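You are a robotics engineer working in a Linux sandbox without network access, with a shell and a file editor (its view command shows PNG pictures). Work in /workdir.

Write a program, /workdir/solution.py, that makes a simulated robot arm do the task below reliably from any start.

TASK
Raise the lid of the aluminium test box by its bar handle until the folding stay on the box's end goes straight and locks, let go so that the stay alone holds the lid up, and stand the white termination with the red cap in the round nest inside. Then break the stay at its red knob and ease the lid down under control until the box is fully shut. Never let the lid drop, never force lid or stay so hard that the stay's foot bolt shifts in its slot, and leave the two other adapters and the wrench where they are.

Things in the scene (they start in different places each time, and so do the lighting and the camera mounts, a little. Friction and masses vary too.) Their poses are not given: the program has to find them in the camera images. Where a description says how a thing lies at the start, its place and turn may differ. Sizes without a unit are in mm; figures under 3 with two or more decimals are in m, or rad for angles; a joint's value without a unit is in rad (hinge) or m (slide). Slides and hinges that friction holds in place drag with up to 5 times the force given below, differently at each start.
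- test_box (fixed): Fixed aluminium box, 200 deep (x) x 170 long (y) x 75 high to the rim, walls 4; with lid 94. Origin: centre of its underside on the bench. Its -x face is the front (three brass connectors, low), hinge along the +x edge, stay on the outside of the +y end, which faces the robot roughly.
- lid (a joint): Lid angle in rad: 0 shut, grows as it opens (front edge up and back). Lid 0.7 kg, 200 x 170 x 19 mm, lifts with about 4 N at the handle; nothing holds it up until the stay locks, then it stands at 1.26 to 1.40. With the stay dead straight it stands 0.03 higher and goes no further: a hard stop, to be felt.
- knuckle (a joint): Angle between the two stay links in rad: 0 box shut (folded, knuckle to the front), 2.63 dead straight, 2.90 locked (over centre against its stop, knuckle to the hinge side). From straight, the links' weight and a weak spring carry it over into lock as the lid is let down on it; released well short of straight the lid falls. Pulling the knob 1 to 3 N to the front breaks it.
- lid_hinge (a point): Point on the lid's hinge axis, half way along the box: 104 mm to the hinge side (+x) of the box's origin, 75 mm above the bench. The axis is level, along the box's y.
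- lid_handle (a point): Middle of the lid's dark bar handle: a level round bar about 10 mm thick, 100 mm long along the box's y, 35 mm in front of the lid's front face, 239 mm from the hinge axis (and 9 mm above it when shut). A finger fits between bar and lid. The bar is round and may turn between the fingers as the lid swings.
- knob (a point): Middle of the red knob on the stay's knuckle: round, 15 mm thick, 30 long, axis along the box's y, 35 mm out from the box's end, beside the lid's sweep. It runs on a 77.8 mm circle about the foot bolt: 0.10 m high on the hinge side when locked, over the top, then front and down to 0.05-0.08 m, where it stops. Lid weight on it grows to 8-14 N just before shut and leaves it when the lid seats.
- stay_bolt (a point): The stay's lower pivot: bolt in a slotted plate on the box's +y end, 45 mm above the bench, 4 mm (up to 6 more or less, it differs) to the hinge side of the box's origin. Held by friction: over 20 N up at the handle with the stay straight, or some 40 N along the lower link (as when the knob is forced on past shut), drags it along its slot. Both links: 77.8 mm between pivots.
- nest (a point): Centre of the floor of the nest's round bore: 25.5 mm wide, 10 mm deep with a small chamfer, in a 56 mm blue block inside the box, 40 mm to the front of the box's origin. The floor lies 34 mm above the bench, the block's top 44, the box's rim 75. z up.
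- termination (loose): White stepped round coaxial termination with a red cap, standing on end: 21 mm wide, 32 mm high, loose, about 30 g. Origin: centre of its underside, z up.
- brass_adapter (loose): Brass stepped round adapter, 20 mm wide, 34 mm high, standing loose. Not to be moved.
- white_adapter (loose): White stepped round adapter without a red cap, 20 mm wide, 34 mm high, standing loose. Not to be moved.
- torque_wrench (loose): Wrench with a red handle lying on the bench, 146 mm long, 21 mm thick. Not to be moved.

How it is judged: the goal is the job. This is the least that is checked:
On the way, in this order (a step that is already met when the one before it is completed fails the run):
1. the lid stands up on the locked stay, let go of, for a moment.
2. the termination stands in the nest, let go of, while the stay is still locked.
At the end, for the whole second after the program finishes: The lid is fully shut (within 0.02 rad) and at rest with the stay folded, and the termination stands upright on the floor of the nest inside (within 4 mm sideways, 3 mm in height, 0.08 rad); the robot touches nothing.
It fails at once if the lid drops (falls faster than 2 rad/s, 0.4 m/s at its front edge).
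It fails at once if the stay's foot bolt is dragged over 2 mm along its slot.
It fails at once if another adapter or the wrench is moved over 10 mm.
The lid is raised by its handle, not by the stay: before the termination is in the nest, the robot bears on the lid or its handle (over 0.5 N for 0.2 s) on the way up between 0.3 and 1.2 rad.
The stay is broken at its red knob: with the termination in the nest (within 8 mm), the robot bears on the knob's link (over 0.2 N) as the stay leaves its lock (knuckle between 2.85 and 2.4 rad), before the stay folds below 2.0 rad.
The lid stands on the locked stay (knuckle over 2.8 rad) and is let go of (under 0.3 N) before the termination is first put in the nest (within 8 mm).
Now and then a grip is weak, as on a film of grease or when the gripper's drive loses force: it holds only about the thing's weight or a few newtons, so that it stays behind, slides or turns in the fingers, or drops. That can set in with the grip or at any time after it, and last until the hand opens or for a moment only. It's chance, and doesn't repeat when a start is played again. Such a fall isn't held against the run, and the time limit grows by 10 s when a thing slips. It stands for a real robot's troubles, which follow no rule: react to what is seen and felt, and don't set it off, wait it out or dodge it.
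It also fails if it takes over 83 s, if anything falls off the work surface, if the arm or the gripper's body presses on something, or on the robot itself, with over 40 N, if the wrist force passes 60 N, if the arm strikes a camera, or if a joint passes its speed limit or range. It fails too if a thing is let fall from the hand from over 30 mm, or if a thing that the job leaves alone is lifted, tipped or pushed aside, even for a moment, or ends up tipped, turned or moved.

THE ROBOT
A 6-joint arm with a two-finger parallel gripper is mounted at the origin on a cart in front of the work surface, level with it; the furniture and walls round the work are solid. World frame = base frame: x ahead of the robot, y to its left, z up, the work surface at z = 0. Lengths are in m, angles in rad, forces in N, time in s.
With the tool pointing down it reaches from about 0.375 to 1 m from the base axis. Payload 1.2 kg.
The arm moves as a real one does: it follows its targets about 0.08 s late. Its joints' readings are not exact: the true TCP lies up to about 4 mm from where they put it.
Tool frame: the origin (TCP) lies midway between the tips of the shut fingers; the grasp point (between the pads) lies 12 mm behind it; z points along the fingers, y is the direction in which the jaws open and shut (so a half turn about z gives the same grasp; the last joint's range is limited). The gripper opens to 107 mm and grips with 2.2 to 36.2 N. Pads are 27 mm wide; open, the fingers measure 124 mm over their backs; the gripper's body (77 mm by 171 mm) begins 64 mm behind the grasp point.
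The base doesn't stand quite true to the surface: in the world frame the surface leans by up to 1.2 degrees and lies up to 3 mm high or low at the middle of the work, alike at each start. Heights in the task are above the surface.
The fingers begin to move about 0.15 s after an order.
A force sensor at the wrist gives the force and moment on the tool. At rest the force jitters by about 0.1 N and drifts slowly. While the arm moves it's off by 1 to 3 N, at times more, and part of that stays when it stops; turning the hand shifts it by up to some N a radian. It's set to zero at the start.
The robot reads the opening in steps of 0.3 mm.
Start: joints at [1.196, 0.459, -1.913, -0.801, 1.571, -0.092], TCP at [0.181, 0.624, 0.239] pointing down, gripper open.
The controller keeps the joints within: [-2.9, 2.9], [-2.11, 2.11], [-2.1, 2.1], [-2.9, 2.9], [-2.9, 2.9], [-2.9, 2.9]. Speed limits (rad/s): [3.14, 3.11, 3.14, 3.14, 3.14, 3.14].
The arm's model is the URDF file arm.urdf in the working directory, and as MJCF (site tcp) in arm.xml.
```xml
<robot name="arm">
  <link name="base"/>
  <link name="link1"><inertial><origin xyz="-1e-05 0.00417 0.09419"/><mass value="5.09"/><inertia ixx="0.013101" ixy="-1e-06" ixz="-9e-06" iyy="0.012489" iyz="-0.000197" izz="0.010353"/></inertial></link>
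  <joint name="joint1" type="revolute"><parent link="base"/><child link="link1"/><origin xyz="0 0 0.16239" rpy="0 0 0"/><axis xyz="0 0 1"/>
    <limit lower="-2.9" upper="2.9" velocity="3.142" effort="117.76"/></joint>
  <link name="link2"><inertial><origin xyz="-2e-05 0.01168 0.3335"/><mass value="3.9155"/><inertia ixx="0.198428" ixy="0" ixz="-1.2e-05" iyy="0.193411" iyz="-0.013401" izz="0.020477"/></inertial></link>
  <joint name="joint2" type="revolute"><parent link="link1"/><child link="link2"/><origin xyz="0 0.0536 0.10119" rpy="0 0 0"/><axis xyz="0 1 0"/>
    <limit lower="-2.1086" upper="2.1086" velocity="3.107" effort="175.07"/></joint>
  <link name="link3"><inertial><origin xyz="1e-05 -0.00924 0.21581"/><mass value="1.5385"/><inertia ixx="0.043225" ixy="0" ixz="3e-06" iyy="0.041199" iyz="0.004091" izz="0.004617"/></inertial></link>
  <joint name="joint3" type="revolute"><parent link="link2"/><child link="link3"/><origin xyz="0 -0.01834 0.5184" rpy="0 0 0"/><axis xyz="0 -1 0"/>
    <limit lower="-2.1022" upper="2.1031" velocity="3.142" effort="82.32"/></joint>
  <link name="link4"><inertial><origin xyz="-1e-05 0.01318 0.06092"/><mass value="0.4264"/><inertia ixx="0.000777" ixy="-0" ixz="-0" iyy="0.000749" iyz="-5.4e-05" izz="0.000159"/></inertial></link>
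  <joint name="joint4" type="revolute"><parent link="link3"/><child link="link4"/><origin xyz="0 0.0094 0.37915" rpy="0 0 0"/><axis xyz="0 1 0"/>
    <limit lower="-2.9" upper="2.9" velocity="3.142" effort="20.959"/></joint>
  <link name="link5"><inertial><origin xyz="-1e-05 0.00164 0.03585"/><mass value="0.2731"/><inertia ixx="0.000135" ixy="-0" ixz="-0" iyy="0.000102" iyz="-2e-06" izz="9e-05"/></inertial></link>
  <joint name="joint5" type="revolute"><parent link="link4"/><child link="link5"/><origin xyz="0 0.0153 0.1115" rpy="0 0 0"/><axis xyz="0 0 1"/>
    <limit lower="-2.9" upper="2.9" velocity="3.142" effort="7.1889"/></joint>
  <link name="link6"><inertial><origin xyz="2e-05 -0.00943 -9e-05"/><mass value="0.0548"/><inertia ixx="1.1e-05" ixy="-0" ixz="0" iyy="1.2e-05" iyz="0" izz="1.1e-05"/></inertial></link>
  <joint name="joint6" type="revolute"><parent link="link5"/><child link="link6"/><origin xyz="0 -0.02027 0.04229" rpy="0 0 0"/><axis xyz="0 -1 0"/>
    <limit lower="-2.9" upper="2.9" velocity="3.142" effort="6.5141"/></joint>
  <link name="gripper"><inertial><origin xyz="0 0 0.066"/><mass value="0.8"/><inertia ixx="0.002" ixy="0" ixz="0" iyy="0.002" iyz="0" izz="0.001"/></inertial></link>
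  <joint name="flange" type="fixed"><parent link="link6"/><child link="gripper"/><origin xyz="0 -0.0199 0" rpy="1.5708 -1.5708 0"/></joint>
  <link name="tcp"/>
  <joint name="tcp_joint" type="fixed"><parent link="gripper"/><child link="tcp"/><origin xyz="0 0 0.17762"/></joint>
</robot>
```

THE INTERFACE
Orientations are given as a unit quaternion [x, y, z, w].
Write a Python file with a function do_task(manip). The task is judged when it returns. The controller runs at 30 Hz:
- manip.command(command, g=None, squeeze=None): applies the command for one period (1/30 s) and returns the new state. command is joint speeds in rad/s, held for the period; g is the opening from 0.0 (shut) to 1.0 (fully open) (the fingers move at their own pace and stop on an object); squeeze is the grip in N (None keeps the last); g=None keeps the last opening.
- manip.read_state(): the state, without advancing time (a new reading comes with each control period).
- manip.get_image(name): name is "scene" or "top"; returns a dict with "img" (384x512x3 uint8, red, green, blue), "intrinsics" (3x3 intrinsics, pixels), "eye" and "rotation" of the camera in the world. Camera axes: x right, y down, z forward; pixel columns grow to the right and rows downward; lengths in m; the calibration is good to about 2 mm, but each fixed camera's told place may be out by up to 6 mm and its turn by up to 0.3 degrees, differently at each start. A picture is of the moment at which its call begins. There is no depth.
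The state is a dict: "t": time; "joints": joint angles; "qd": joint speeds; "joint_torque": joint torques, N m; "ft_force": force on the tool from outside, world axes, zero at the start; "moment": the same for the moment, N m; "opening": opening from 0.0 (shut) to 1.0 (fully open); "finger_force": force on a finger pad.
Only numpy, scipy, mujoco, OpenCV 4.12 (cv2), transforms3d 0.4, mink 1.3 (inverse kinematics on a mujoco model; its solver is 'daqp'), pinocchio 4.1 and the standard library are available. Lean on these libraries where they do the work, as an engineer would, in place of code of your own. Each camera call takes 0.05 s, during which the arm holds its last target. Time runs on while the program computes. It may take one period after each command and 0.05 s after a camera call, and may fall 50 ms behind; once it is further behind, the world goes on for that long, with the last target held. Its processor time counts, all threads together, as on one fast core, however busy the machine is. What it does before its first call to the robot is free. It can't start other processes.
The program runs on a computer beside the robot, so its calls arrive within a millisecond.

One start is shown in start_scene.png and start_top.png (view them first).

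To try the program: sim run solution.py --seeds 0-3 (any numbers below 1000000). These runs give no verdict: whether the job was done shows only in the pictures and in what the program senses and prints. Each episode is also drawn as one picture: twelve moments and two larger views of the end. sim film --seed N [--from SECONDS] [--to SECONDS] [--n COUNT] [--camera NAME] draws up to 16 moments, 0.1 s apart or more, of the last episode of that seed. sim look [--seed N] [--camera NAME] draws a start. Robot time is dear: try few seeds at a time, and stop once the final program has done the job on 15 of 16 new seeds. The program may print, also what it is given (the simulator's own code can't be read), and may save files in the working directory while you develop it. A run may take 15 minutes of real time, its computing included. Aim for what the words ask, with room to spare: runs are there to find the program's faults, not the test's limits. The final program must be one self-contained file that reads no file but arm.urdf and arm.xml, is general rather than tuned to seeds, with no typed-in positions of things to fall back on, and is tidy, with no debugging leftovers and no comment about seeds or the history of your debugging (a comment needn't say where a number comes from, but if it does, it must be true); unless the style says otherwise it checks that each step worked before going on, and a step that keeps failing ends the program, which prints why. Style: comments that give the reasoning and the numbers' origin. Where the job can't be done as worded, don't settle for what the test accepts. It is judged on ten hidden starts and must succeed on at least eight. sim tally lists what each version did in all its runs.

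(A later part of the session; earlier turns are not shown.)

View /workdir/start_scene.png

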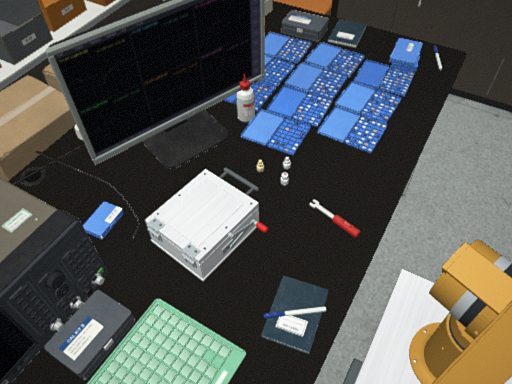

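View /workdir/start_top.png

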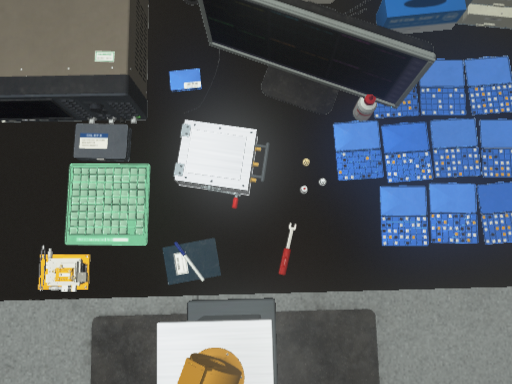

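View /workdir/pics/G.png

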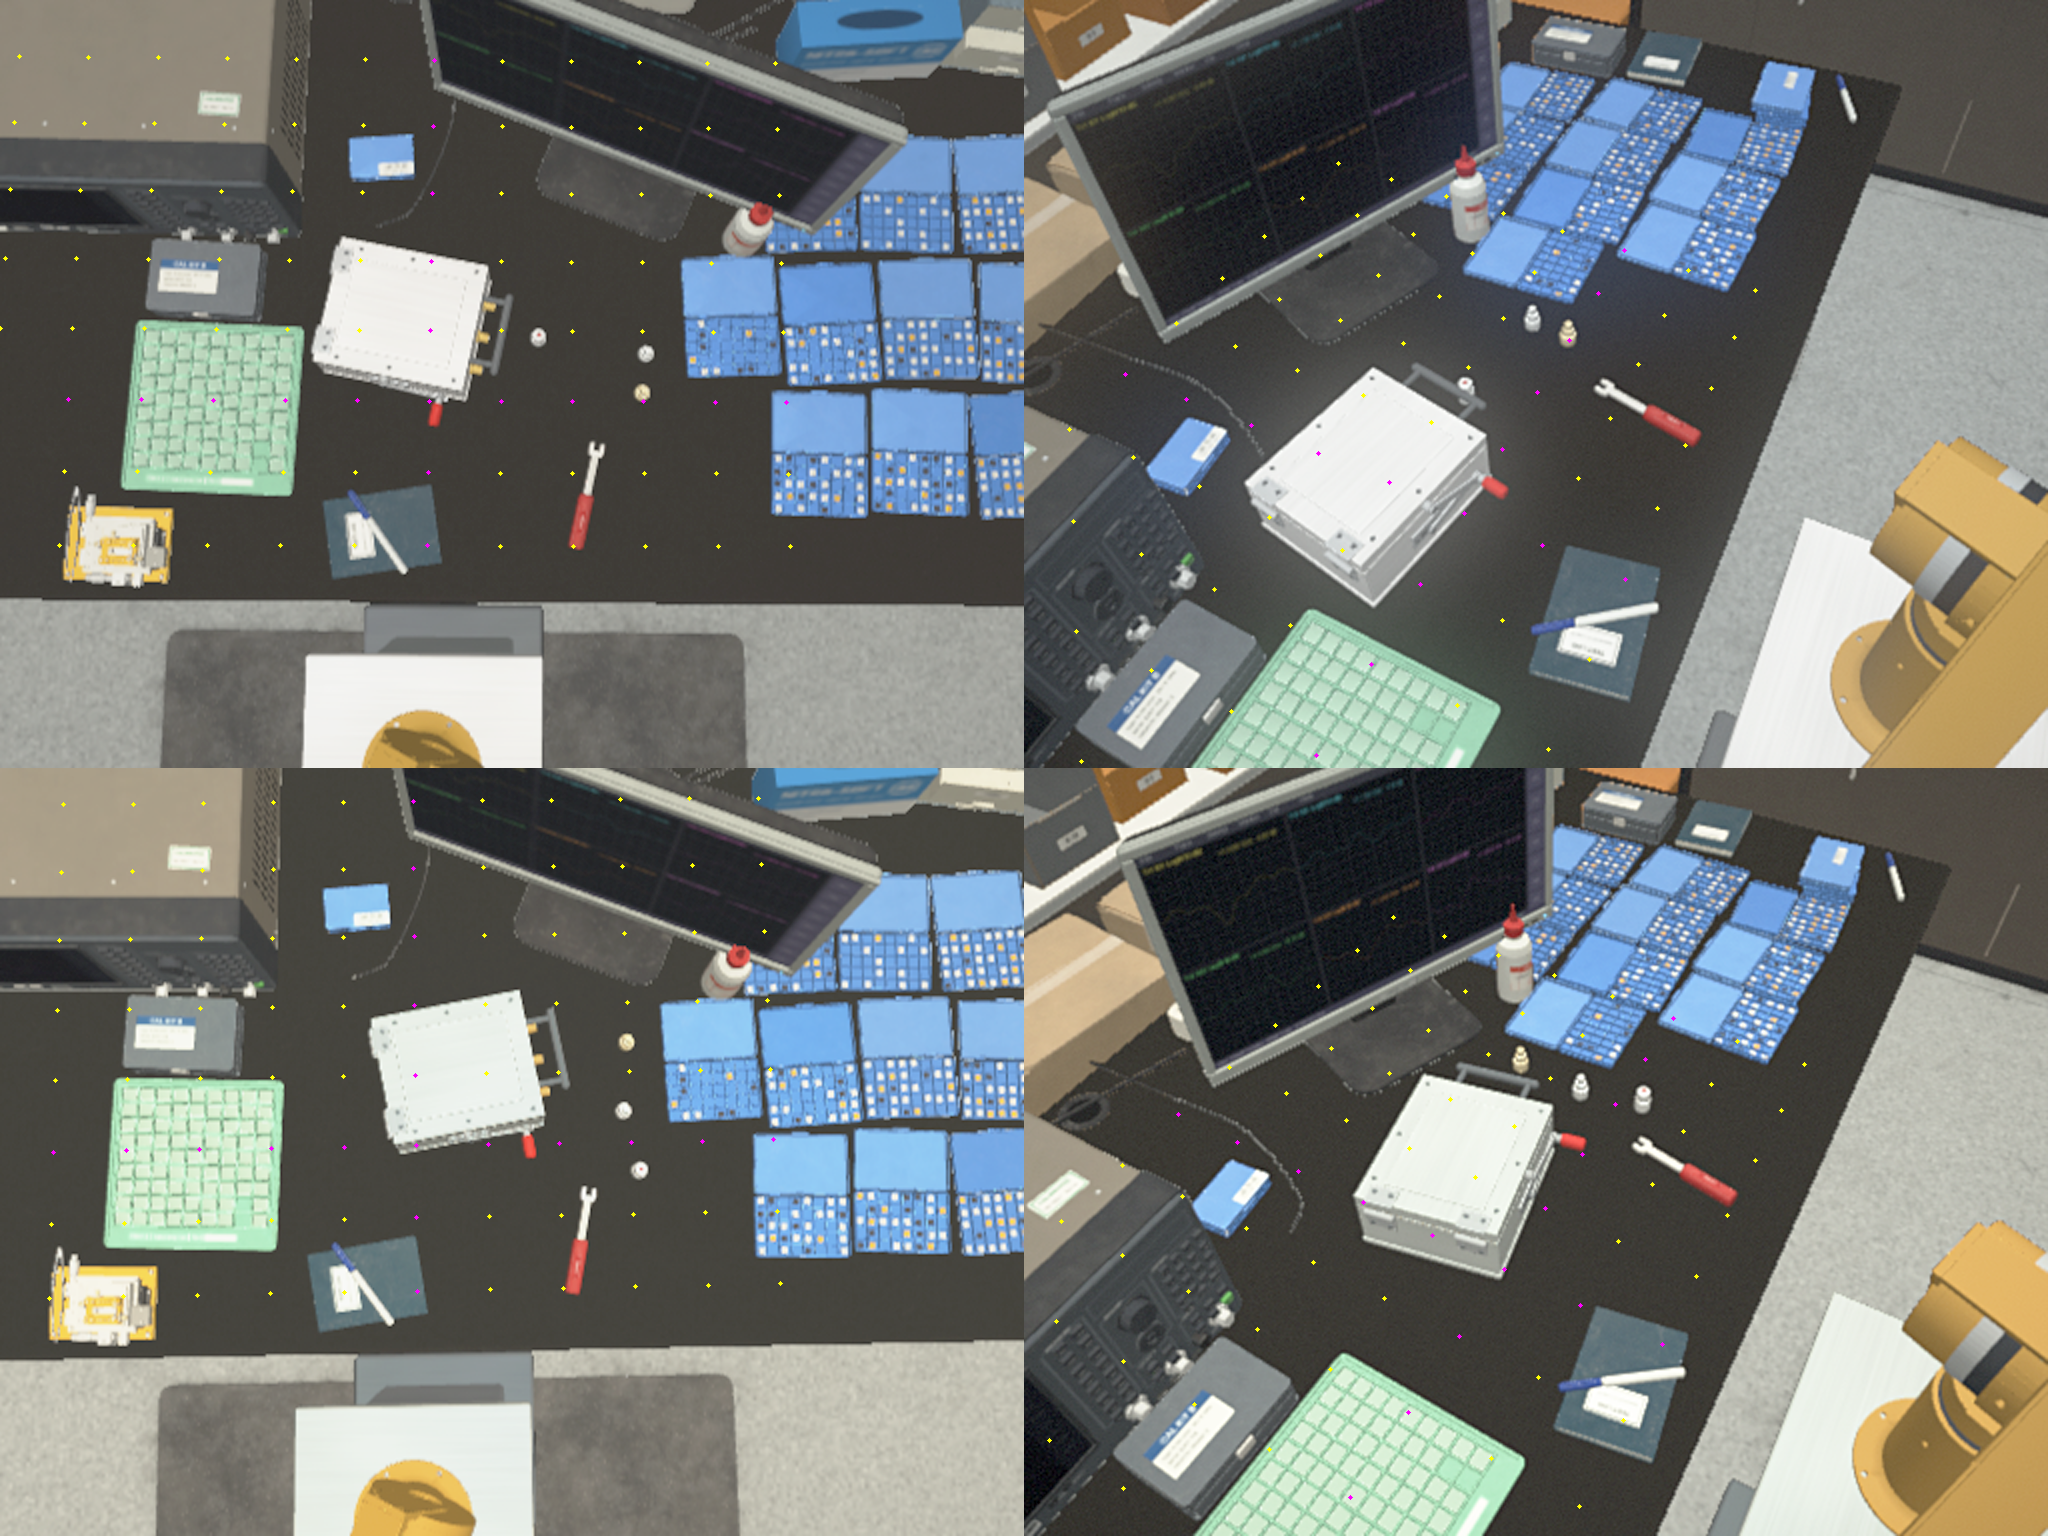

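```bash
cd /workdir; cat > vis.py <<'E'
import cv2
import numpy as np
from scipy.ndimage import map_coordinates
from scipy.optimize import least_squares
from scipy.spatial.transform import Rotation

HALF_X, HALF_Y, RIM_Z, LID_TOP = 0.100, 0.085, 0.075, 0.094

def rot(v):
    return Rotation.from_rotvec(v).as_matrix()

class View:
    def __init__(self, img, K, eye, R):
        self.img, self.K, self.eye, self.R = img, K, eye, R
    def moved(self, d):
        return View(self.img, self.K, self.eye + d[:3], rot(d[3:6]) @ self.R)
    def project(self, pts):
        p = (np.asarray(pts) - self.eye) @ self.R @ self.K.T
        return p[..., :2] / p[..., 2:]
    def ray(self, uv):
        uv = np.asarray(uv, float)
        d = np.concatenate([uv, np.ones(uv.shape[:-1] + (1,))], -1) @ np.linalg.inv(self.K).T @ self.R.T
        return d / np.linalg.norm(d, axis=-1, keepdims=True)
    def hit(self, uv, level, axis=2):
        d = self.ray(uv)
        return self.eye + d * ((level - self.eye[axis]) / d[..., axis])[..., None]

def mkview(L):
    c=L[0]
    return View(np.mean([x['img'] for x in L],0,dtype=np.float32),np.array(c['intrinsics']),np.array(c['eye']),Rotation.from_quat(c['rotation']).as_matrix())
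def load(i):
    import pickle
    d=pickle.load(open(f'data/s{i}.pkl','rb'))
    return mkview(d['top']),mkview(d['scene'])
def tri(vs,us):
    A=0;b=0
    for v,u in zip(vs,us):
        d=v.ray(u);M=np.eye(3)-np.outer(d,d);A=A+M;b=b+M@v.eye
    return np.linalg.solve(A,b)
E
cat > t1.py <<'E'
from vis import *
np.set_printoptions(precision=4,suppress=True,linewidth=170)
t,s=load(0)
for n,a,b in [('mon BL',(435,88),(1165,340)),('mon BR',(815,231),(1502,152)),('bottle tip',(765,208),(1465,147)),('vna',(267,143),(1128,445))]:
    print(n,tri((t,s),(np.array(a)/2,(np.array(b)-[1024,0])/2)))
for z in (.3,.35,.4,.45): print(z,t.hit((453.5,68),z),s.hit((12.5,53),z))
rows=[]
for i in range(8):
    t,s=load(i)
    m=(t.img.min(2)>150).astype(np.uint8)
    m=cv2.morphologyEx(m,cv2.MORPH_OPEN,np.ones((5,5),np.uint8))
    for c in cv2.findContours(m,cv2.RETR_EXTERNAL,cv2.CHAIN_APPROX_NONE)[0]:
        if len(c)<100: continue
        P=t.hit(c[:,0],.094)
        r=cv2.minAreaRect((P[:,:2]*1000).astype(np.float32))
        if abs(max(r[1])-200)<25 and abs(min(r[1])-170)<25:
            yaw=np.radians(r[2]+(0 if r[1][0]>r[1][1] else 90))
            print(i,np.round(r[0]),np.round(r[1]),np.degrees(yaw))
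            g=np.stack(np.meshgrid(np.arange(-160,125,.5),np.arange(-100,140,.5)),-1)/1000
            W=np.concatenate([g,np.full(g.shape[:2]+(1,),.094)],-1)@rot([0,0,yaw]).T+[r[0][0]/1000,r[0][1]/1000,0]
            rows.append(np.vstack([cv2.remap(v.img,v.project(W).astype(np.float32),None,cv2.INTER_CUBIC) for v in (t,s)]))
cv2.imwrite('pics/R.png',np.hstack(rows[1:4])[...,::-1])
t,s=load(0)
print(t.img[122:132,205:208,1].T, t.img[163:173,265:273,0], t.img[163:173,265:273,1])
print(s.img[205:216,155:158,1].T)
# straightness of the bench edge in the top view
for i in range(3):
    t,s=load(i)
    g=t.img.mean(2);X=[];Y=[]
    for x in list(range(2,160))+list(range(290,510)):
        c=g[275:325,x];k=np.argmax(c[2:]-c[:-2])+1
        if k<4 or k>45: continue
        lo,hi=c[k-3],c[k+3]; X.append(x);Y.append(275+k+2.5-((c[k-2:k+3]-lo)/(hi-lo)).sum())
    X=np.array(X)-256.;Y=np.array(Y)
    r=least_squares(lambda p:np.polyval(p,X/256)-Y,[0,0,295],loss='cauchy',f_scale=.3);print(r.x)
E
python t1.py
```

View /workdir/pics/R.png

```text
mon BL [ 0.9116 -0.0119  0.0928]
mon BR [ 0.7142 -0.5223  0.0931]
bottle tip [ 0.7277 -0.4405  0.15  ]
vna [0.7781 0.178  0.1948]
0.3 [ 0.771  -0.5632  0.3   ] [ 1.0854 -0.1235  0.3   ]
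0.35 [ 0.7511 -0.542   0.35  ] [ 1.0092 -0.0735  0.35  ]
0.4 [ 0.7313 -0.5208  0.4   ] [ 0.933  -0.0236  0.4   ]
0.45 [ 0.7114 -0.4996  0.45  ] [0.8567 0.0264 0.45  ]
0 [605.  34.] [203. 171.] 78.74581909179688
1 [116. 421.] [192. 215.] 179.9236297607422
1 [591. -60.] [171. 205.] 100.23997497558594
2 [577. -28.] [204. 171.] 80.60932922363281
3 [560. -51.] [170. 203.] 92.0800895690918
4 [557.  -3.] [203. 170.] 80.09759521484376
5 [548.  -6.] [207. 171.] 84.9794921875
6 [544.  36.] [204. 171.] 87.38297271728516
7 [550. -85.] [205. 171.] 83.90174102783203
[[ 33.3333  32.6667  33.     182.3333 233.3333 233.     223.     185.     204.     233.    ]
 [ 33.6667  34.3333  33.6667 136.     215.3333 232.     200.3333 106.     157.     219.6667]
 [ 34.      34.6667  33.6667 122.     209.     232.6667 218.     169.3333 206.     234.    ]] [[ 35.      35.3333  35.      35.      35.      35.      36.      35.6667]
 [ 35.3333  38.      73.6667 149.3333 162.     120.      54.      34.3333]
 [ 35.6667  68.3333 179.     218.     209.     204.     159.6667  32.6667]
 [ 63.6667 167.6667 233.6667 225.     187.3333 222.3333 220.6667 121.6667]
 [ 86.3333 204.     237.     205.3333 192.3333 207.3333 227.     172.3333]
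 [ 90.6667 182.     232.     216.     221.6667 220.6667 223.     168.6667]
 [ 97.3333 204.6667 208.6667 226.6667 231.     222.     192.6667 171.6667]
 [ 86.6667 197.     167.6667 180.6667 189.3333 164.6667 156.     156.    ]
 [ 53.3333 124.     165.     158.3333 157.     133.     140.      85.6667]
 [ 38.      66.3333 116.3333 145.     156.     122.      82.      44.6667]] [[ 33.      33.      33.3333  33.3333  33.3333  33.      33.6667  33.3333]
 [ 33.6667  35.6667  72.3333 149.6667 161.     118.      52.6667  32.    ]
 [ 33.6667  68.     179.     218.     209.     202.3333 159.      31.    ]
 [ 62.3333 166.3333 233.     216.3333 152.     208.     220.3333 122.    ]
 [ 85.     203.     238.     171.3333  73.     159.6667 227.     172.3333]
 [ 88.6667 179.6667 234.     208.     189.6667 207.3333 223.     168.6667]
 [ 95.6667 203.     209.3333 228.     231.6667 221.     190.6667 171.6667]
 [ 86.6667 197.     161.6667 178.6667 188.     161.3333 151.6667 156.    ]
 [ 52.     122.6667 160.6667 156.     154.6667 131.6667 138.3333  85.3333]
 [ 36.      65.3333 115.3333 144.3333 156.3333 122.      81.6667  43.    ]]
[[238.3333 239.3333 238.3333 238.6667 240.     240.3333 238.3333 236.6667 234.3333 233.     235.3333]
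 [239.     238.6667 238.3333 239.     239.     237.     232.3333 231.3333 232.3333 235.3333 235.    ]
 [238.3333 238.     239.6667 239.     236.6667 229.3333 230.     232.6667 235.     236.     235.3333]]
[  0.7631   1.6209 300.5401]
[  0.1491  -5.0496 290.7786]
[  0.0365  -7.293  292.7245]
[ WARN:0@2.002] global loadsave.cpp:1063 imwrite_ Unsupported depth image for selected encoder is fallbacked to CV_8U.
```

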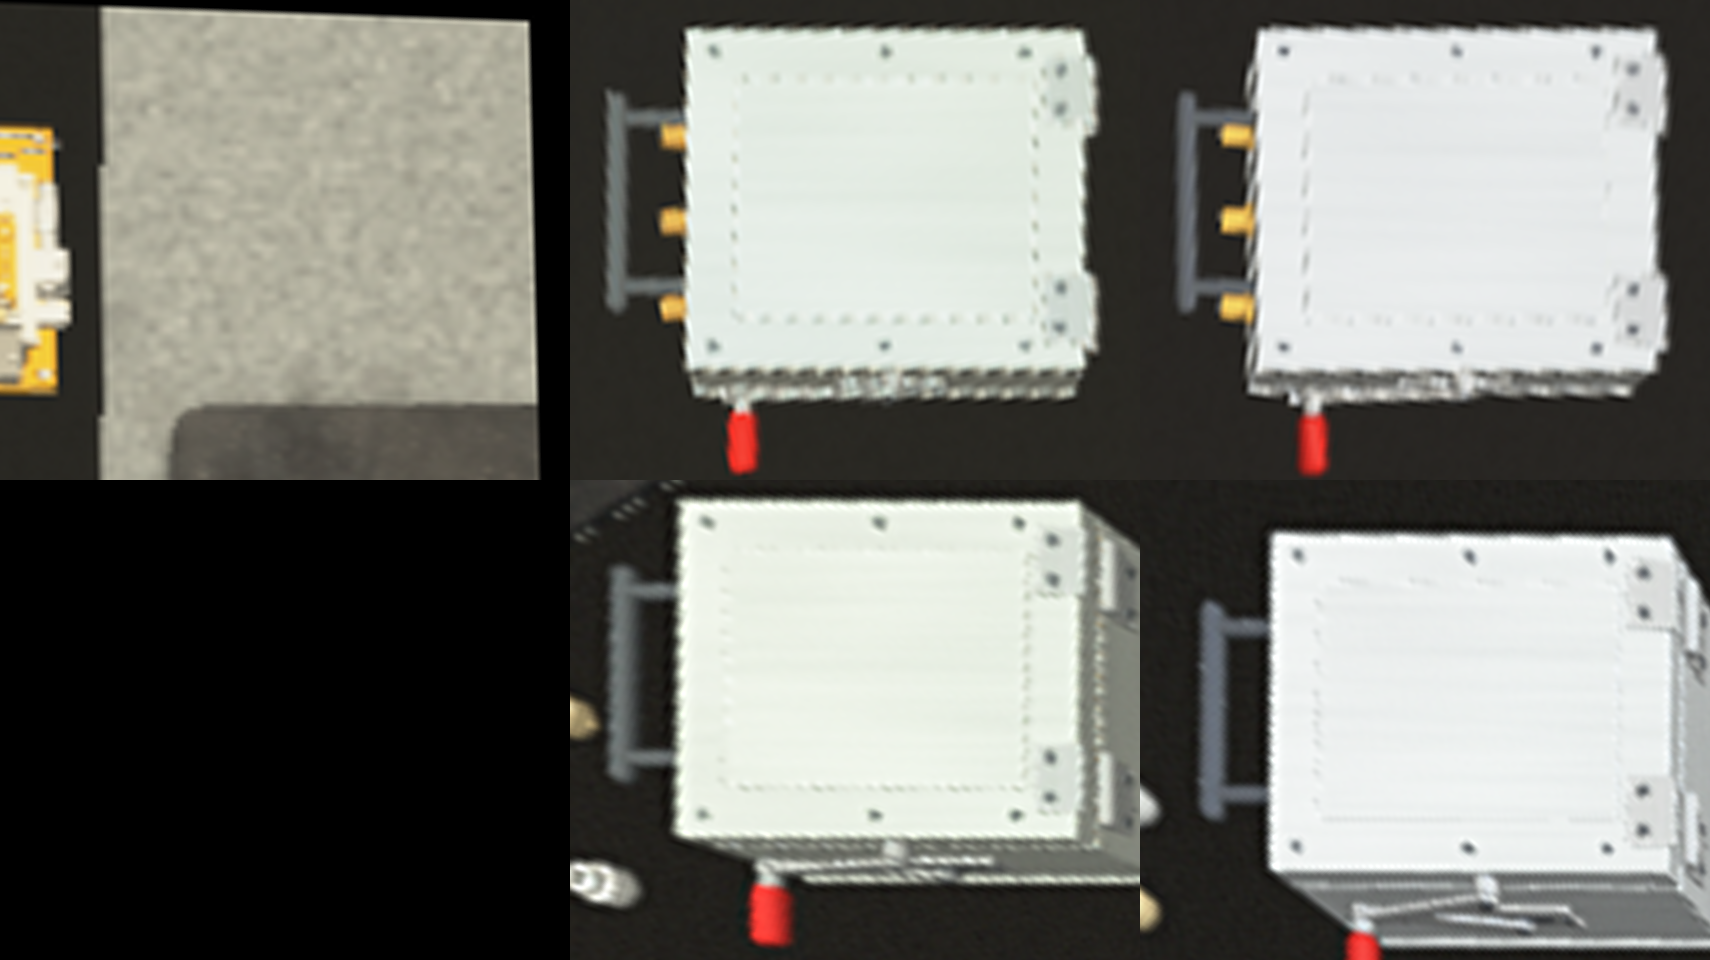

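```bash
cd /workdir; cat >> vis.py <<'E'

SCREWS = np.array([(x, s * y, z) for s in (-1, 1) for x, y, z in (
    (-0.086, 0.074, 0.0945), (0.0, 0.074, 0.0945), (0.070, 0.074, 0.0945),
    (0.088, 0.065, 0.0965), (0.088, 0.045, 0.0965))])

def lid_candidates(top):
    bright = top.img.min(2)
    mask = (bright > 0.62 * np.percentile(bright, 99)).astype(np.uint8)
    mask = cv2.morphologyEx(mask, cv2.MORPH_OPEN, np.ones((5, 5), np.uint8))
    for c in cv2.findContours(mask, cv2.RETR_EXTERNAL, cv2.CHAIN_APPROX_SIMPLE)[0]:
        (x, y), (a, b), deg = cv2.minAreaRect(top.hit(c[:, 0], LID_TOP)[:, :2].astype(np.float32))
        if abs(max(a, b) - 2 * HALF_X) < 0.025 and abs(min(a, b) - 2 * HALF_Y) < 0.025:
            for quarter in range(4):
                yield x, y, np.radians(deg + 90 * quarter)

def find_screws(view, x, y, yaw):
    grey = view.img.mean(2)
    dots = cv2.morphologyEx(grey, cv2.MORPH_BLACKHAT, np.ones((5, 5), np.uint8))
    soft = cv2.GaussianBlur(dots, (0, 0), 0.8)
    steps = np.arange(-0.024, 0.0241, 0.0015)
    shifts = np.stack(np.meshgrid(x + steps, y + steps, [0.0]), -1).reshape(-1, 1, 3)
    uv = view.project(np.concatenate([SCREWS @ rot([0, 0, yaw + a]).T + shifts for a in np.arange(-0.04, 0.041, 0.02)]))
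    seen = map_coordinates(soft, [uv[..., 1], uv[..., 0]], order=1)
    score = np.log(seen + 2).mean(1)
    best = score.argmax()
    out = []
    for p in uv[best]:
        for _ in range(4):
            k = np.arange(-2, 3)
            w = cv2.getRectSubPix(dots, (5, 5), tuple(p)) * np.exp(-(k[:, None] ** 2 + k ** 2) / 4) + 1e-6
            p = p + [w.sum(0) @ k / w.sum(), w.sum(1) @ k / w.sum()]
        out.append(p)
    return np.exp(score[best]) - 2, np.array(out)
E
cat > t2.py <<'E'
from vis import *
import time
np.set_printoptions(precision=2,suppress=True,linewidth=170)
D=[]
for i in range(8):
    vs=load(i);t0=time.time()
    cs=[(find_screws(vs[0],*c),c) for c in lid_candidates(vs[0])]
    (sc,u0),c=max(cs,key=lambda a:a[0][0]); s1,u1=find_screws(vs[1],*c)
    print(i,np.array([a[0][0] for a in cs]),s1,time.time()-t0)
    D.append((vs,c,(u0,u1)))
sig=np.array([.0035]*3+[.003]*3)
def scr(s): 
    return SCREWS+np.array([(s[2*j],g*s[2*j+1],s[10]*(j>2)) for g in (-1,1) for j in range(5)])
def res(p,common):
    S=scr(p[:11]);r=[p[:11]/.0005]
    for k,(vs,c,us) in enumerate(D):
        q=p[14+18*k:32+18*k]
        tl=p[11:14] if common else q[3:6]
        W=S@(rot([tl[0],tl[1],0])@rot([0,0,c[2]+q[2]])).T+[c[0]+q[0],c[1]+q[1],tl[2]+tl[0]*c[1]-tl[1]*(c[0]-.57)]
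        r+=[q[3:6]/[.02,.02,.003]]
        for j in (0,1):
            d=q[6+6*j:12+6*j]
            r+=[((vs[j].moved(d).project(W)-us[j])/.15).ravel(),d/sig]
    return np.concatenate(r+[p[11:14]])
for common in (0,1):
    r=least_squares(res,np.zeros(14+18*8),args=(common,),x_scale=.001);p=r.x
    print(r.cost*2,len(r.fun)-len(p),p[:14]*1e3);print(p[14:].reshape(8,18)*1e3)
print(np.sqrt(np.diag(np.linalg.inv(r.jac.T@r.jac)))[:32]*1e3)
# lid edges in the fitted frame
for k,(vs,c,us) in enumerate(D):
    q=p[14+18*k:32+18*k];tl=p[11:14]
    Rb=rot([tl[0],tl[1],0])@rot([0,0,c[2]+q[2]]);o=np.array([c[0]+q[0],c[1]+q[1],tl[2]+tl[0]*c[1]-tl[1]*(c[0]-.57)])
    o_=[];bv=[]
    for j in (0,1):
        v=vs[j].moved(q[6+6*j:12+6*j]);v=View(v.img,v.K,Rb.T@(v.eye-o),Rb.T@v.R);bv.append(v)
        for ax,sg,h,L in((0,-1,.1,.03),(0,1,.1,.03),(1,-1,.085,.06),(1,1,.085,.06)):
            a=np.arange(-.005,.005,.0001);P=np.zeros((60,100,3));P[...,2]=.094;P[...,ax]=sg*(h+a);P[...,1-ax]=np.linspace(-L,L,60)[:,None]
            u=v.project(P);pr=map_coordinates(v.img[...,2],[u[...,1],u[...,0]],order=1).mean(0)
            o_.append(a[np.argmax(pr<(pr[:10].mean()+pr.min())/2)]*1e3)
    us=[]
    for v in bv:
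        red=np.clip(v.img[...,0]-v.img[...,1:].max(2)-20,0,60);u=v.project([-.071,.12,.064]).astype(int)
        w=red[u[1]-14:u[1]+15,u[0]-14:u[0]+15];kk=np.arange(-14,15);us.append(u+[w.sum(0)@kk/w.sum(),w.sum(1)@kk/w.sum()])
    print(np.array(o_),'knob',tri(bv,us)*1e3)
E
python t2.py
```

```text
0 [50.2  13.22 23.71  5.71] 60.68595 0.17795228958129883
1 [27.6  11.48 21.09 20.09  6.52 39.32 13.77 13.03] 50.76527 0.30606746673583984
2 [43.35 14.   16.31  5.46] 60.112144 0.1431434154510498
3 [ 5.77  6.61  6.09  5.56  5.17 44.49 11.74  9.37] 59.77059 0.2523210048675537
4 [44.51 12.44 20.82  5.02] 56.598785 0.13666033744812012
5 [43.25 13.63 15.72  5.79] 64.4966 0.15345048904418945
6 [43.76  9.84 21.85  4.08] 63.598022 0.1951155662536621
7 [44.73 11.97  8.56  4.66] 55.496628 0.17542743682861328
105.76180394632743 296 [ 0.12 -0.12  0.05 -0.03  0.04 -0.11 -0.1   0.   -0.11 -0.18 -0.74 -0.   -0.   -0.  ]
[[ -6.79  -2.87  -1.53 -10.98  12.77   0.    -2.64  -0.43  -0.2    0.23   2.23   0.25   2.64   0.43   0.2   -0.22  -1.56   0.9 ]
 [  4.9   -6.5    0.6   -9.71  15.86  -2.11   1.77  -1.42   0.66  -1.41  -2.18  -0.83  -1.77   1.42   2.2    0.36   0.46   0.19]
 [ -5.3   -0.69   1.38  -7.68   7.99  -0.02  -1.15   1.2   -3.85   0.81   2.05   0.78   1.15  -1.2    3.87  -1.84  -2.2   -0.42]
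 [  0.2    1.15   1.27 -13.77   9.51   0.38   0.19   1.51   0.22   1.83  -0.49   0.22  -0.19  -1.51  -0.73  -0.68   0.37  -0.46]
 [ -0.52  -3.9    5.42 -12.08  13.53  -1.79  -0.71  -1.13   4.66  -0.88  -0.26   2.61   0.71   1.13  -2.23   1.93   0.02  -2.18]
 [  1.58  -1.44   8.9  -16.78  12.84   0.06   0.05  -0.26   1.32   0.07  -0.05   3.3   -0.05   0.26  -1.41   0.83  -0.11  -3.3 ]
 [  3.22   0.88  -3.21 -14.9   10.84   1.18   1.27   1.61  -0.09   1.75  -1.92  -0.25  -1.27  -1.61  -1.52  -0.28   1.63  -0.47]
 [ -1.11  -2.76  -5.02 -15.15  10.96  -0.54  -0.08   0.74  -0.79   0.77   0.08  -3.24   0.08  -0.74   1.52  -0.75  -0.6    3.18]]
107.60757294632985 296 [ -0.    -0.02   0.02   0.07   0.07  -0.    -0.04   0.1   -0.05  -0.11  -0.7  -13.36  12.81  -1.98]
[[-6.25 -3.92 -1.77  0.   -0.   -0.   -2.52 -0.72 -0.65 -0.32  2.17  0.17  2.52  0.72 -0.84 -0.84 -1.48  0.98]
 [ 6.9  -8.35  0.42  0.    0.   -0.    2.01 -2.1   2.25 -2.13 -3.11 -0.73 -2.01  2.1   2.7  -1.05 -1.1   0.1 ]
 [-6.49 -2.92  0.74  0.   -0.    0.   -1.34  0.67 -4.51 -0.09  2.65  0.43  1.34 -0.67  3.04 -3.93  0.01  0.09]
 [-0.61  1.27  1.15  0.   -0.    0.   -0.    1.53 -0.53  1.83 -0.05 -0.02  0.   -1.53 -1.39 -0.07  1.87 -0.17]
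 [ 0.46 -4.6   5.32  0.    0.    0.   -0.62 -1.47  5.71 -1.18 -0.71  2.59  0.62  1.47 -1.74  1.56 -0.58 -2.15]
 [ 1.99 -0.26  9.13  0.   -0.    0.    0.05 -0.02  1.14  0.42 -0.1   3.26 -0.05  0.02 -1.81  2.71 -0.23 -3.3 ]
 [ 2.8   1.44 -3.16 -0.   -0.   -0.    1.2   1.77 -1.17  1.77 -1.52 -0.43 -1.2  -1.77 -2.81  0.9   2.57 -0.3 ]
 [-1.32 -2.22 -5.    0.    0.   -0.   -0.2   0.86 -0.87  0.96  0.21 -3.38  0.2  -0.86  1.49  0.31  0.08  3.34]]
[ 0.31  0.16  0.24  0.16  0.24  0.16  0.25  0.14  0.25  0.11  0.16  1.73  1.75  2.23  3.24  3.24  2.31 20.   20.    3.    2.94  2.97  1.97  2.34  2.32  2.27  2.94  2.97
  1.95  2.11  2.11  2.24]
[-0.1  0.1  0.3  0.2 -0.2  0.6 -0.1  0.7] knob [-68.76 119.55  58.19]
[-0.1  0.1  0.5  0.3  0.2  0.4  0.4  0.1] knob [-72.2  119.14  69.58]
[-0.2  0.2  0.3  0.3 -0.1  1.3  0.3  0.8] knob [-69.81 119.57  62.91]
[0.3 0.2 0.4 0.4 0.4 1.  0.2 0.3] knob [-72.98 119.34  74.91]
[0.1 0.  0.4 0.6 0.2 1.  0.1 0.9] knob [-70.28 119.96  64.06]
[0.2 0.1 0.6 0.3 0.4 1.  0.4 0.8] knob [-72.91 119.61  76.77]
[ 0.1 -0.2  0.4  0.4  0.   0.7  0.3  0.4] knob [-67.43 119.13  54.4 ]
[0.1 0.1 0.5 0.5 0.3 1.2 0.3 1. ] knob [-71.97 119.6   70.97]
```

```bash
cd /workdir; cat > p1.py <<'E'
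"""Open the test box onto its stay, stand the termination in the nest, and shut the box again."""
import os

import cv2
import mujoco
import numpy as np
from scipy.ndimage import map_coordinates
from scipy.optimize import brentq, least_squares
from scipy.spatial.transform import Rotation

DT = 1 / 30
X, Y, Z = np.eye(3)

# The box, in its own frame (x to the hinge, y to the stay, z up). From the task text.
HALF_X, HALF_Y, RIM_Z, LID_TOP = 0.100, 0.085, 0.075, 0.094
HINGE = np.array([0.104, 0.0, 0.075])
BAR_SHUT, BAR_RADIUS = np.array([-0.135, 0.0, 0.084]), 0.005
KNOB_Y, KNOB_RADIUS = 0.120, 0.0075
BOLT_X, BOLT_Z, LINK = 0.004, 0.045, 0.0778
OVER_CENTRE = 2.90 - 2.63
NEST, NEST_DEPTH = np.array([-0.040, 0.0, 0.034]), 0.010
PART_RADIUS, PART_HEIGHT = 0.0105, 0.032
# Measured in the camera images: the stay's pivot on the shut lid, and the lid's ten screw heads.
LID_PIVOT = np.array([0.004, KNOB_Y, 0.084])
SCREWS = np.array([(x, side * y, z) for side in (-1, 1) for x, y, z in (
    (-0.086, 0.074, 0.0945), (0.0, 0.074, 0.0945), (0.070, 0.074, 0.0945),
    (0.088, 0.065, 0.096), (0.088, 0.045, 0.096))])
# The bench's lean about world x and y is the same at each start; measured with the box fit.
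BENCH_LEAN = np.array([-0.013, 0.013])

JAW_TRAVEL, PAD_HALF_WIDTH = 0.107, 0.0135


class Failure(Exception):
    """A step did not work and cannot be tried again."""


def rot(vector):
    return Rotation.from_rotvec(vector).as_matrix()


def norm(vector):
    return float(np.linalg.norm(vector))


# ---------------------------------------------------------------- the lid and its stay

def on_lid(point, angle):
    """Where a point of the shut lid is when the lid is open by this angle."""
    return HINGE + rot(angle * Y) @ (point - HINGE)


class Stay:
    """The folding stay. Its one unknown is the place of the foot bolt along its slot.

    A link angle is that of the lower link, from the box's +x over the top to the front.
    """

    def __init__(self, bolt_x):
        self.bolt = np.array([bolt_x, KNOB_Y, BOLT_Z])
        self.lid_straight = self.lid_at_span(2 * LINK)
        self.lid_locked = self.lid_at_span(2 * LINK * np.cos(OVER_CENTRE / 2))
        self.link_locked = self.link_angle(self.lid_locked, fold=-1)
        self.link_straight = self.link_angle(self.lid_straight)
        self.link_shut = self.link_angle(0.0)

    def lid_at_span(self, span):
        return brentq(lambda lid: norm(on_lid(LID_PIVOT, lid) - self.bolt) - span, 0.5, 2.0)

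    def link_angle(self, lid, fold=1):
        chord = on_lid(LID_PIVOT, lid) - self.bolt
        return np.arctan2(chord[2], chord[0]) + fold * np.arccos(min(1.0, norm(chord) / (2 * LINK)))

    def knob(self, link):
        return self.bolt + LINK * np.array([np.cos(link), 0.0, np.sin(link)])


# ---------------------------------------------------------------- vision

class View:
    """A picture with its pinhole camera."""

    def __init__(self, img, intrinsics, eye, axes):
        self.img, self.intrinsics, self.eye, self.axes = img, intrinsics, eye, axes

    @classmethod
    def take(cls, manip, name, frames):
        shots = [manip.get_image(name) for _ in range(frames)]
        return cls(np.mean([shot["img"] for shot in shots], 0, dtype=np.float32),
                   np.array(shots[0]["intrinsics"]), np.array(shots[0]["eye"]),
                   Rotation.from_quat(shots[0]["rotation"]).as_matrix())

    def project(self, points):
        p = (np.asarray(points) - self.eye) @ self.axes @ self.intrinsics.T
        return p[..., :2] / p[..., 2:]

    def at_height(self, pixels, z):
        """The points at height z that are seen at these pixels."""
        rays = np.insert(np.asarray(pixels, float), 2, 1.0, axis=-1)
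        rays = rays @ np.linalg.inv(self.intrinsics).T @ self.axes.T
        return self.eye + rays * (z - self.eye[2]) / rays[..., 2:]

    def redness(self):
        return self.img[..., 0] - self.img[..., 1:].max(2)


def lid_outlines(top):
    """Poses (x, y, yaw) for each bright patch of the lid's size, in all four quarter turns."""
    white = top.img.min(2)
    mask = (white > 0.65 * np.percentile(white, 99)).astype(np.uint8)
    mask = cv2.morphologyEx(mask, cv2.MORPH_OPEN, np.ones((5, 5), np.uint8))
    for outline in cv2.findContours(mask, cv2.RETR_LIST, cv2.CHAIN_APPROX_SIMPLE)[0]:
        points = top.at_height(outline[:, 0], LID_TOP)[:, :2].astype(np.float32)
        (x, y), sides, degrees = cv2.minAreaRect(points)
        if np.allclose(sorted(sides), [2 * HALF_Y, 2 * HALF_X], atol=0.03):
            for quarter in range(4):
                yield x, y, np.radians(degrees + 90 * quarter)


def match_screws(view, x, y, yaw):
    """Slide the screw pattern about a rough pose. Returns its contrast and the screws' pixels."""
    dots = cv2.morphologyEx(view.img[..., 1].copy(), cv2.MORPH_BLACKHAT, np.ones((5, 5), np.uint8))
    # Each camera may be out by 6 mm and 0.3 degrees, so the two can disagree by some 24 mm.
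    steps = np.arange(-0.024, 0.0241, 0.002)
    shifts = np.stack(np.meshgrid(x + steps, y + steps, [0.0]), -1).reshape(-1, 1, 3)
    turns = yaw + np.linspace(-0.04, 0.04, 5)
    trials = view.project(np.concatenate([SCREWS @ rot(turn * Z).T + shifts for turn in turns]))
    seen = map_coordinates(cv2.GaussianBlur(dots, (0, 0), 0.8), trials.T[::-1], order=1)
    contrast = np.exp(np.log(seen + 2).mean(0))  # geometric mean: every screw has to be there
    pixels = trials[contrast.argmax()]
    k = np.arange(-2, 3)
    window = np.exp(-(k[:, None] ** 2 + k ** 2) / 4)
    for pixel in pixels:
        for _ in range(4):
            weight = cv2.getRectSubPix(dots, (5, 5), tuple(pixel)) * window + 1e-6
            pixel += np.array([weight.sum(0) @ k, weight.sum(1) @ k]) / weight.sum()
    return contrast.max(), pixels


def fit_box(views):
    """Fit the box's pose and both cameras' mounting errors to the screws.

    Returns the box's origin and axes in the world, and the views with their cameras put into
    the box's frame, in which all later looks are good to about a millimetre.
    """
    matches = [(match_screws(views[0], *pose), pose) for pose in lid_outlines(views[0])]
    if not matches:
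        raise Failure("nothing of the lid's size in the top picture")
    (contrast, top_pixels), (x, y, yaw) = max(matches, key=lambda match: match[0][0])
    pixels = top_pixels, match_screws(views[1], x, y, yaw)[1]
    # Expected sizes of: box shift, bench lean, box turn; then each camera's shift and turn.
    spread = np.array([0.05, 0.05, 0.002, 0.003, 0.003, 0.1] + 2 * (3 * [0.0035] + 3 * [0.003]))

    def unpack(p):
        origin = p[:3] + [x, y, 0.0]
        axes = rot([*(BENCH_LEAN + p[3:5]), 0.0]) @ rot((yaw + p[5]) * Z)
        return origin, axes, [
            View(v.img, v.intrinsics, axes.T @ (v.eye + d[:3] - origin), axes.T @ rot(d[3:]) @ v.axes)
            for v, d in zip(views, p[6:].reshape(2, 6))]

    def misfit(p):
        errors = np.array([v.project(SCREWS) - seen for v, seen in zip(unpack(p)[2], pixels)])
        return np.append(errors / 0.15, p / spread)  # a screw is found to about 0.15 pixel

    fit = least_squares(misfit, np.zeros(18), x_scale=spread, loss="soft_l1", f_scale=3.0)
    if contrast < 15 or np.median(np.abs(fit.fun[:-18])) > 2:
        raise Failure("the lid's screws do not match the pictures")
    return unpack(fit.x)
E
cat > e1_.py <<'E'
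import pickle
def do_task(manip):
    m=mujoco.MjModel.from_xml_path('arm.xml');d=mujoco.MjData(m)
    def fk(q):
        d.qpos[:]=q;mujoco.mj_kinematics(m,d);mujoco.mj_comPos(m,d);return d.site_xpos[0].copy(),d.site_xmat[0].reshape(3,3).copy()
    def ik(p,R,q):
        q=np.array(q);J=np.zeros((6,6));p=o+A@p;R=A@R
        for _ in range(50):
            a,b=fk(q);e=np.r_[p-a,Rotation.from_matrix(R@b.T).as_rotvec()]
            if norm(e)<1e-6:break
            mujoco.mj_jacSite(m,d,J[:3],J[3:],0);s=np.linalg.solve(J,e);q+=s*min(1,.4/abs(s).max())
        return q
    print(os.getcwd(),globals().get('__file__'))
    st=manip.read_state();L=[];I=[]
    o,A,vs=fit_box([View.take(manip,n,2) for n in('top','scene')]);print(o,manip.read_state()['t'])
    S={'q':st['joints'].copy(),'s':st}
    def step(q,g=None,tag=''):
        S['s']=manip.command((q-S['q'])/DT,g=g,squeeze=30);S['q']=q
        L.append(dict(S['s'],qc=q,tag=tag,p=A.T@(fk(S['s']['joints'])[0]-o),pc=A.T@(fk(q)[0]-o),f=A.T@S['s']['ft_force']))
    def mj(q,T,g=None):
        q0=S['q'];n=int(T*30);print(q)
        for i in range(1,n+1):
            s=i/n;step(q0+(q-q0)*s**3*(10-15*s+6*s*s),g)
        for i in range(10):step(q)
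    def snap(): I.append(([manip.get_image(n)['img'] for n in('top','scene')],S['s']))
    def H(al,be): return rot(-be*Y)@rot(-al*X)@np.array([Y,X,-Z]).T
    R=H(.3,0)
    q=ik(np.array([-.06,0,.25]),R,[0,.4,-1.8,2.2,-1.57,0]);
    if abs(q[5])>1.8: R=R@rot(np.pi*Z);q=ik(np.array([-.06,0,.25]),R,[0,.4,-1.8,2.2,-1.57,0]);print('flipped')
    F=H(.3,0).T@R
    mj(q,3);snap()
    mj(ik(np.array([-.06,0.1,.3]),H(.0,1.4)@F,q),2);snap()
    mj(S['q'],1,.3);snap();mj(S['q'],.5,0);snap()
    q2=S['q'].copy();q2[5]+=1.57*(-1 if q2[5]>0 else 1);mj(q2,1.2);snap();mj(q2,1,.4);snap();mj(q2,1,1);snap()
    mj(q,2,0)
    def touch(p,u,v,tag):
        mj(ik(p,R,S['q']),1.);f0=L[-1]['f']
        for i in range(int(.03/v*30)):
            step(ik(p+u*v*DT*i,R,S['q']),tag=tag)
            if -(L[-1]['f']-f0)@u>3:break
        for i in range(10):step(S['q'],tag=tag)
        mj(ik(p,R,S['q']),.5)
    touch(np.array([-.06,0,.112]),-Z,.012,'z')
    mj(ik(np.array([-.12,0.07,.115]),R,S['q']),1.)
    touch(np.array([-.122,0.075,.082]),X,.012,'x')
    pickle.dump((L,I,o,A,[v.__dict__ for v in vs]),open('/workdir/data/e1.pkl','wb'))
E
cat p1.py e1_.py > e1.py; sim run e1.py --seeds 2
```

```text
seed 2: stopped at 19.82 s: the force at the wrist passed 60 N (19.82 s)
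  peaks (forces smoothed over 0.04 s; joint_speed as a share of its limit): {'wrist_N': 62.04, 'joint_speed': 0.76}
  printed:
    /workdir /workdir/e1.py
    [ 5.71007115e-01 -3.03815322e-02 -2.86070992e-04] 0.2
    [-0.26381194  0.65201107 -1.39101771  2.37890237 -1.58688133 -0.100682  ]
    [-0.69394045  0.98142516 -1.79971839  3.15042052 -2.58073857 -1.26001605]
    [-0.69394045  0.98142516 -1.79971839  3.15042052 -2.58073857 -1.26001605]
    [-0.69394045  0.98142516 -1.79971839  3.15042052 -2.58073857 -1.26001605]
    [-0.69394045  0.98142516 -1.79971839  3.15042052 -2.58073857  0.30998395]
    [-0.69394045  0.98142516 -1.79971839  3.15042052 -2.58073857  0.30998395]
    [-0.69394045  0.98142516 -1.79971839  3.15042052 -2.58073857  0.30998395]
    [-0.26381194  0.65201107 -1.39101771  2.37890237 -1.58688133 -0.100682  ]
    [-0.26774004  0.8037197  -1.5161478   2.10212631 -1.58800619 -0.10444612]
    [-0.26774004  0.80371986 -1.51614762  2.10212634 -1.58800619 -0.10444612]
    [-0.42022185  0.70893698 -1.72563085  1.99312354 -1.63132743 -0.25076673]
    [-0.42883304  0.7535091  -1.75572505  1.91896821 -1.63374395 -0.25904768]
seed 2 drawn, picture: /workdir/pics/film_9_2.png
1 run
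```

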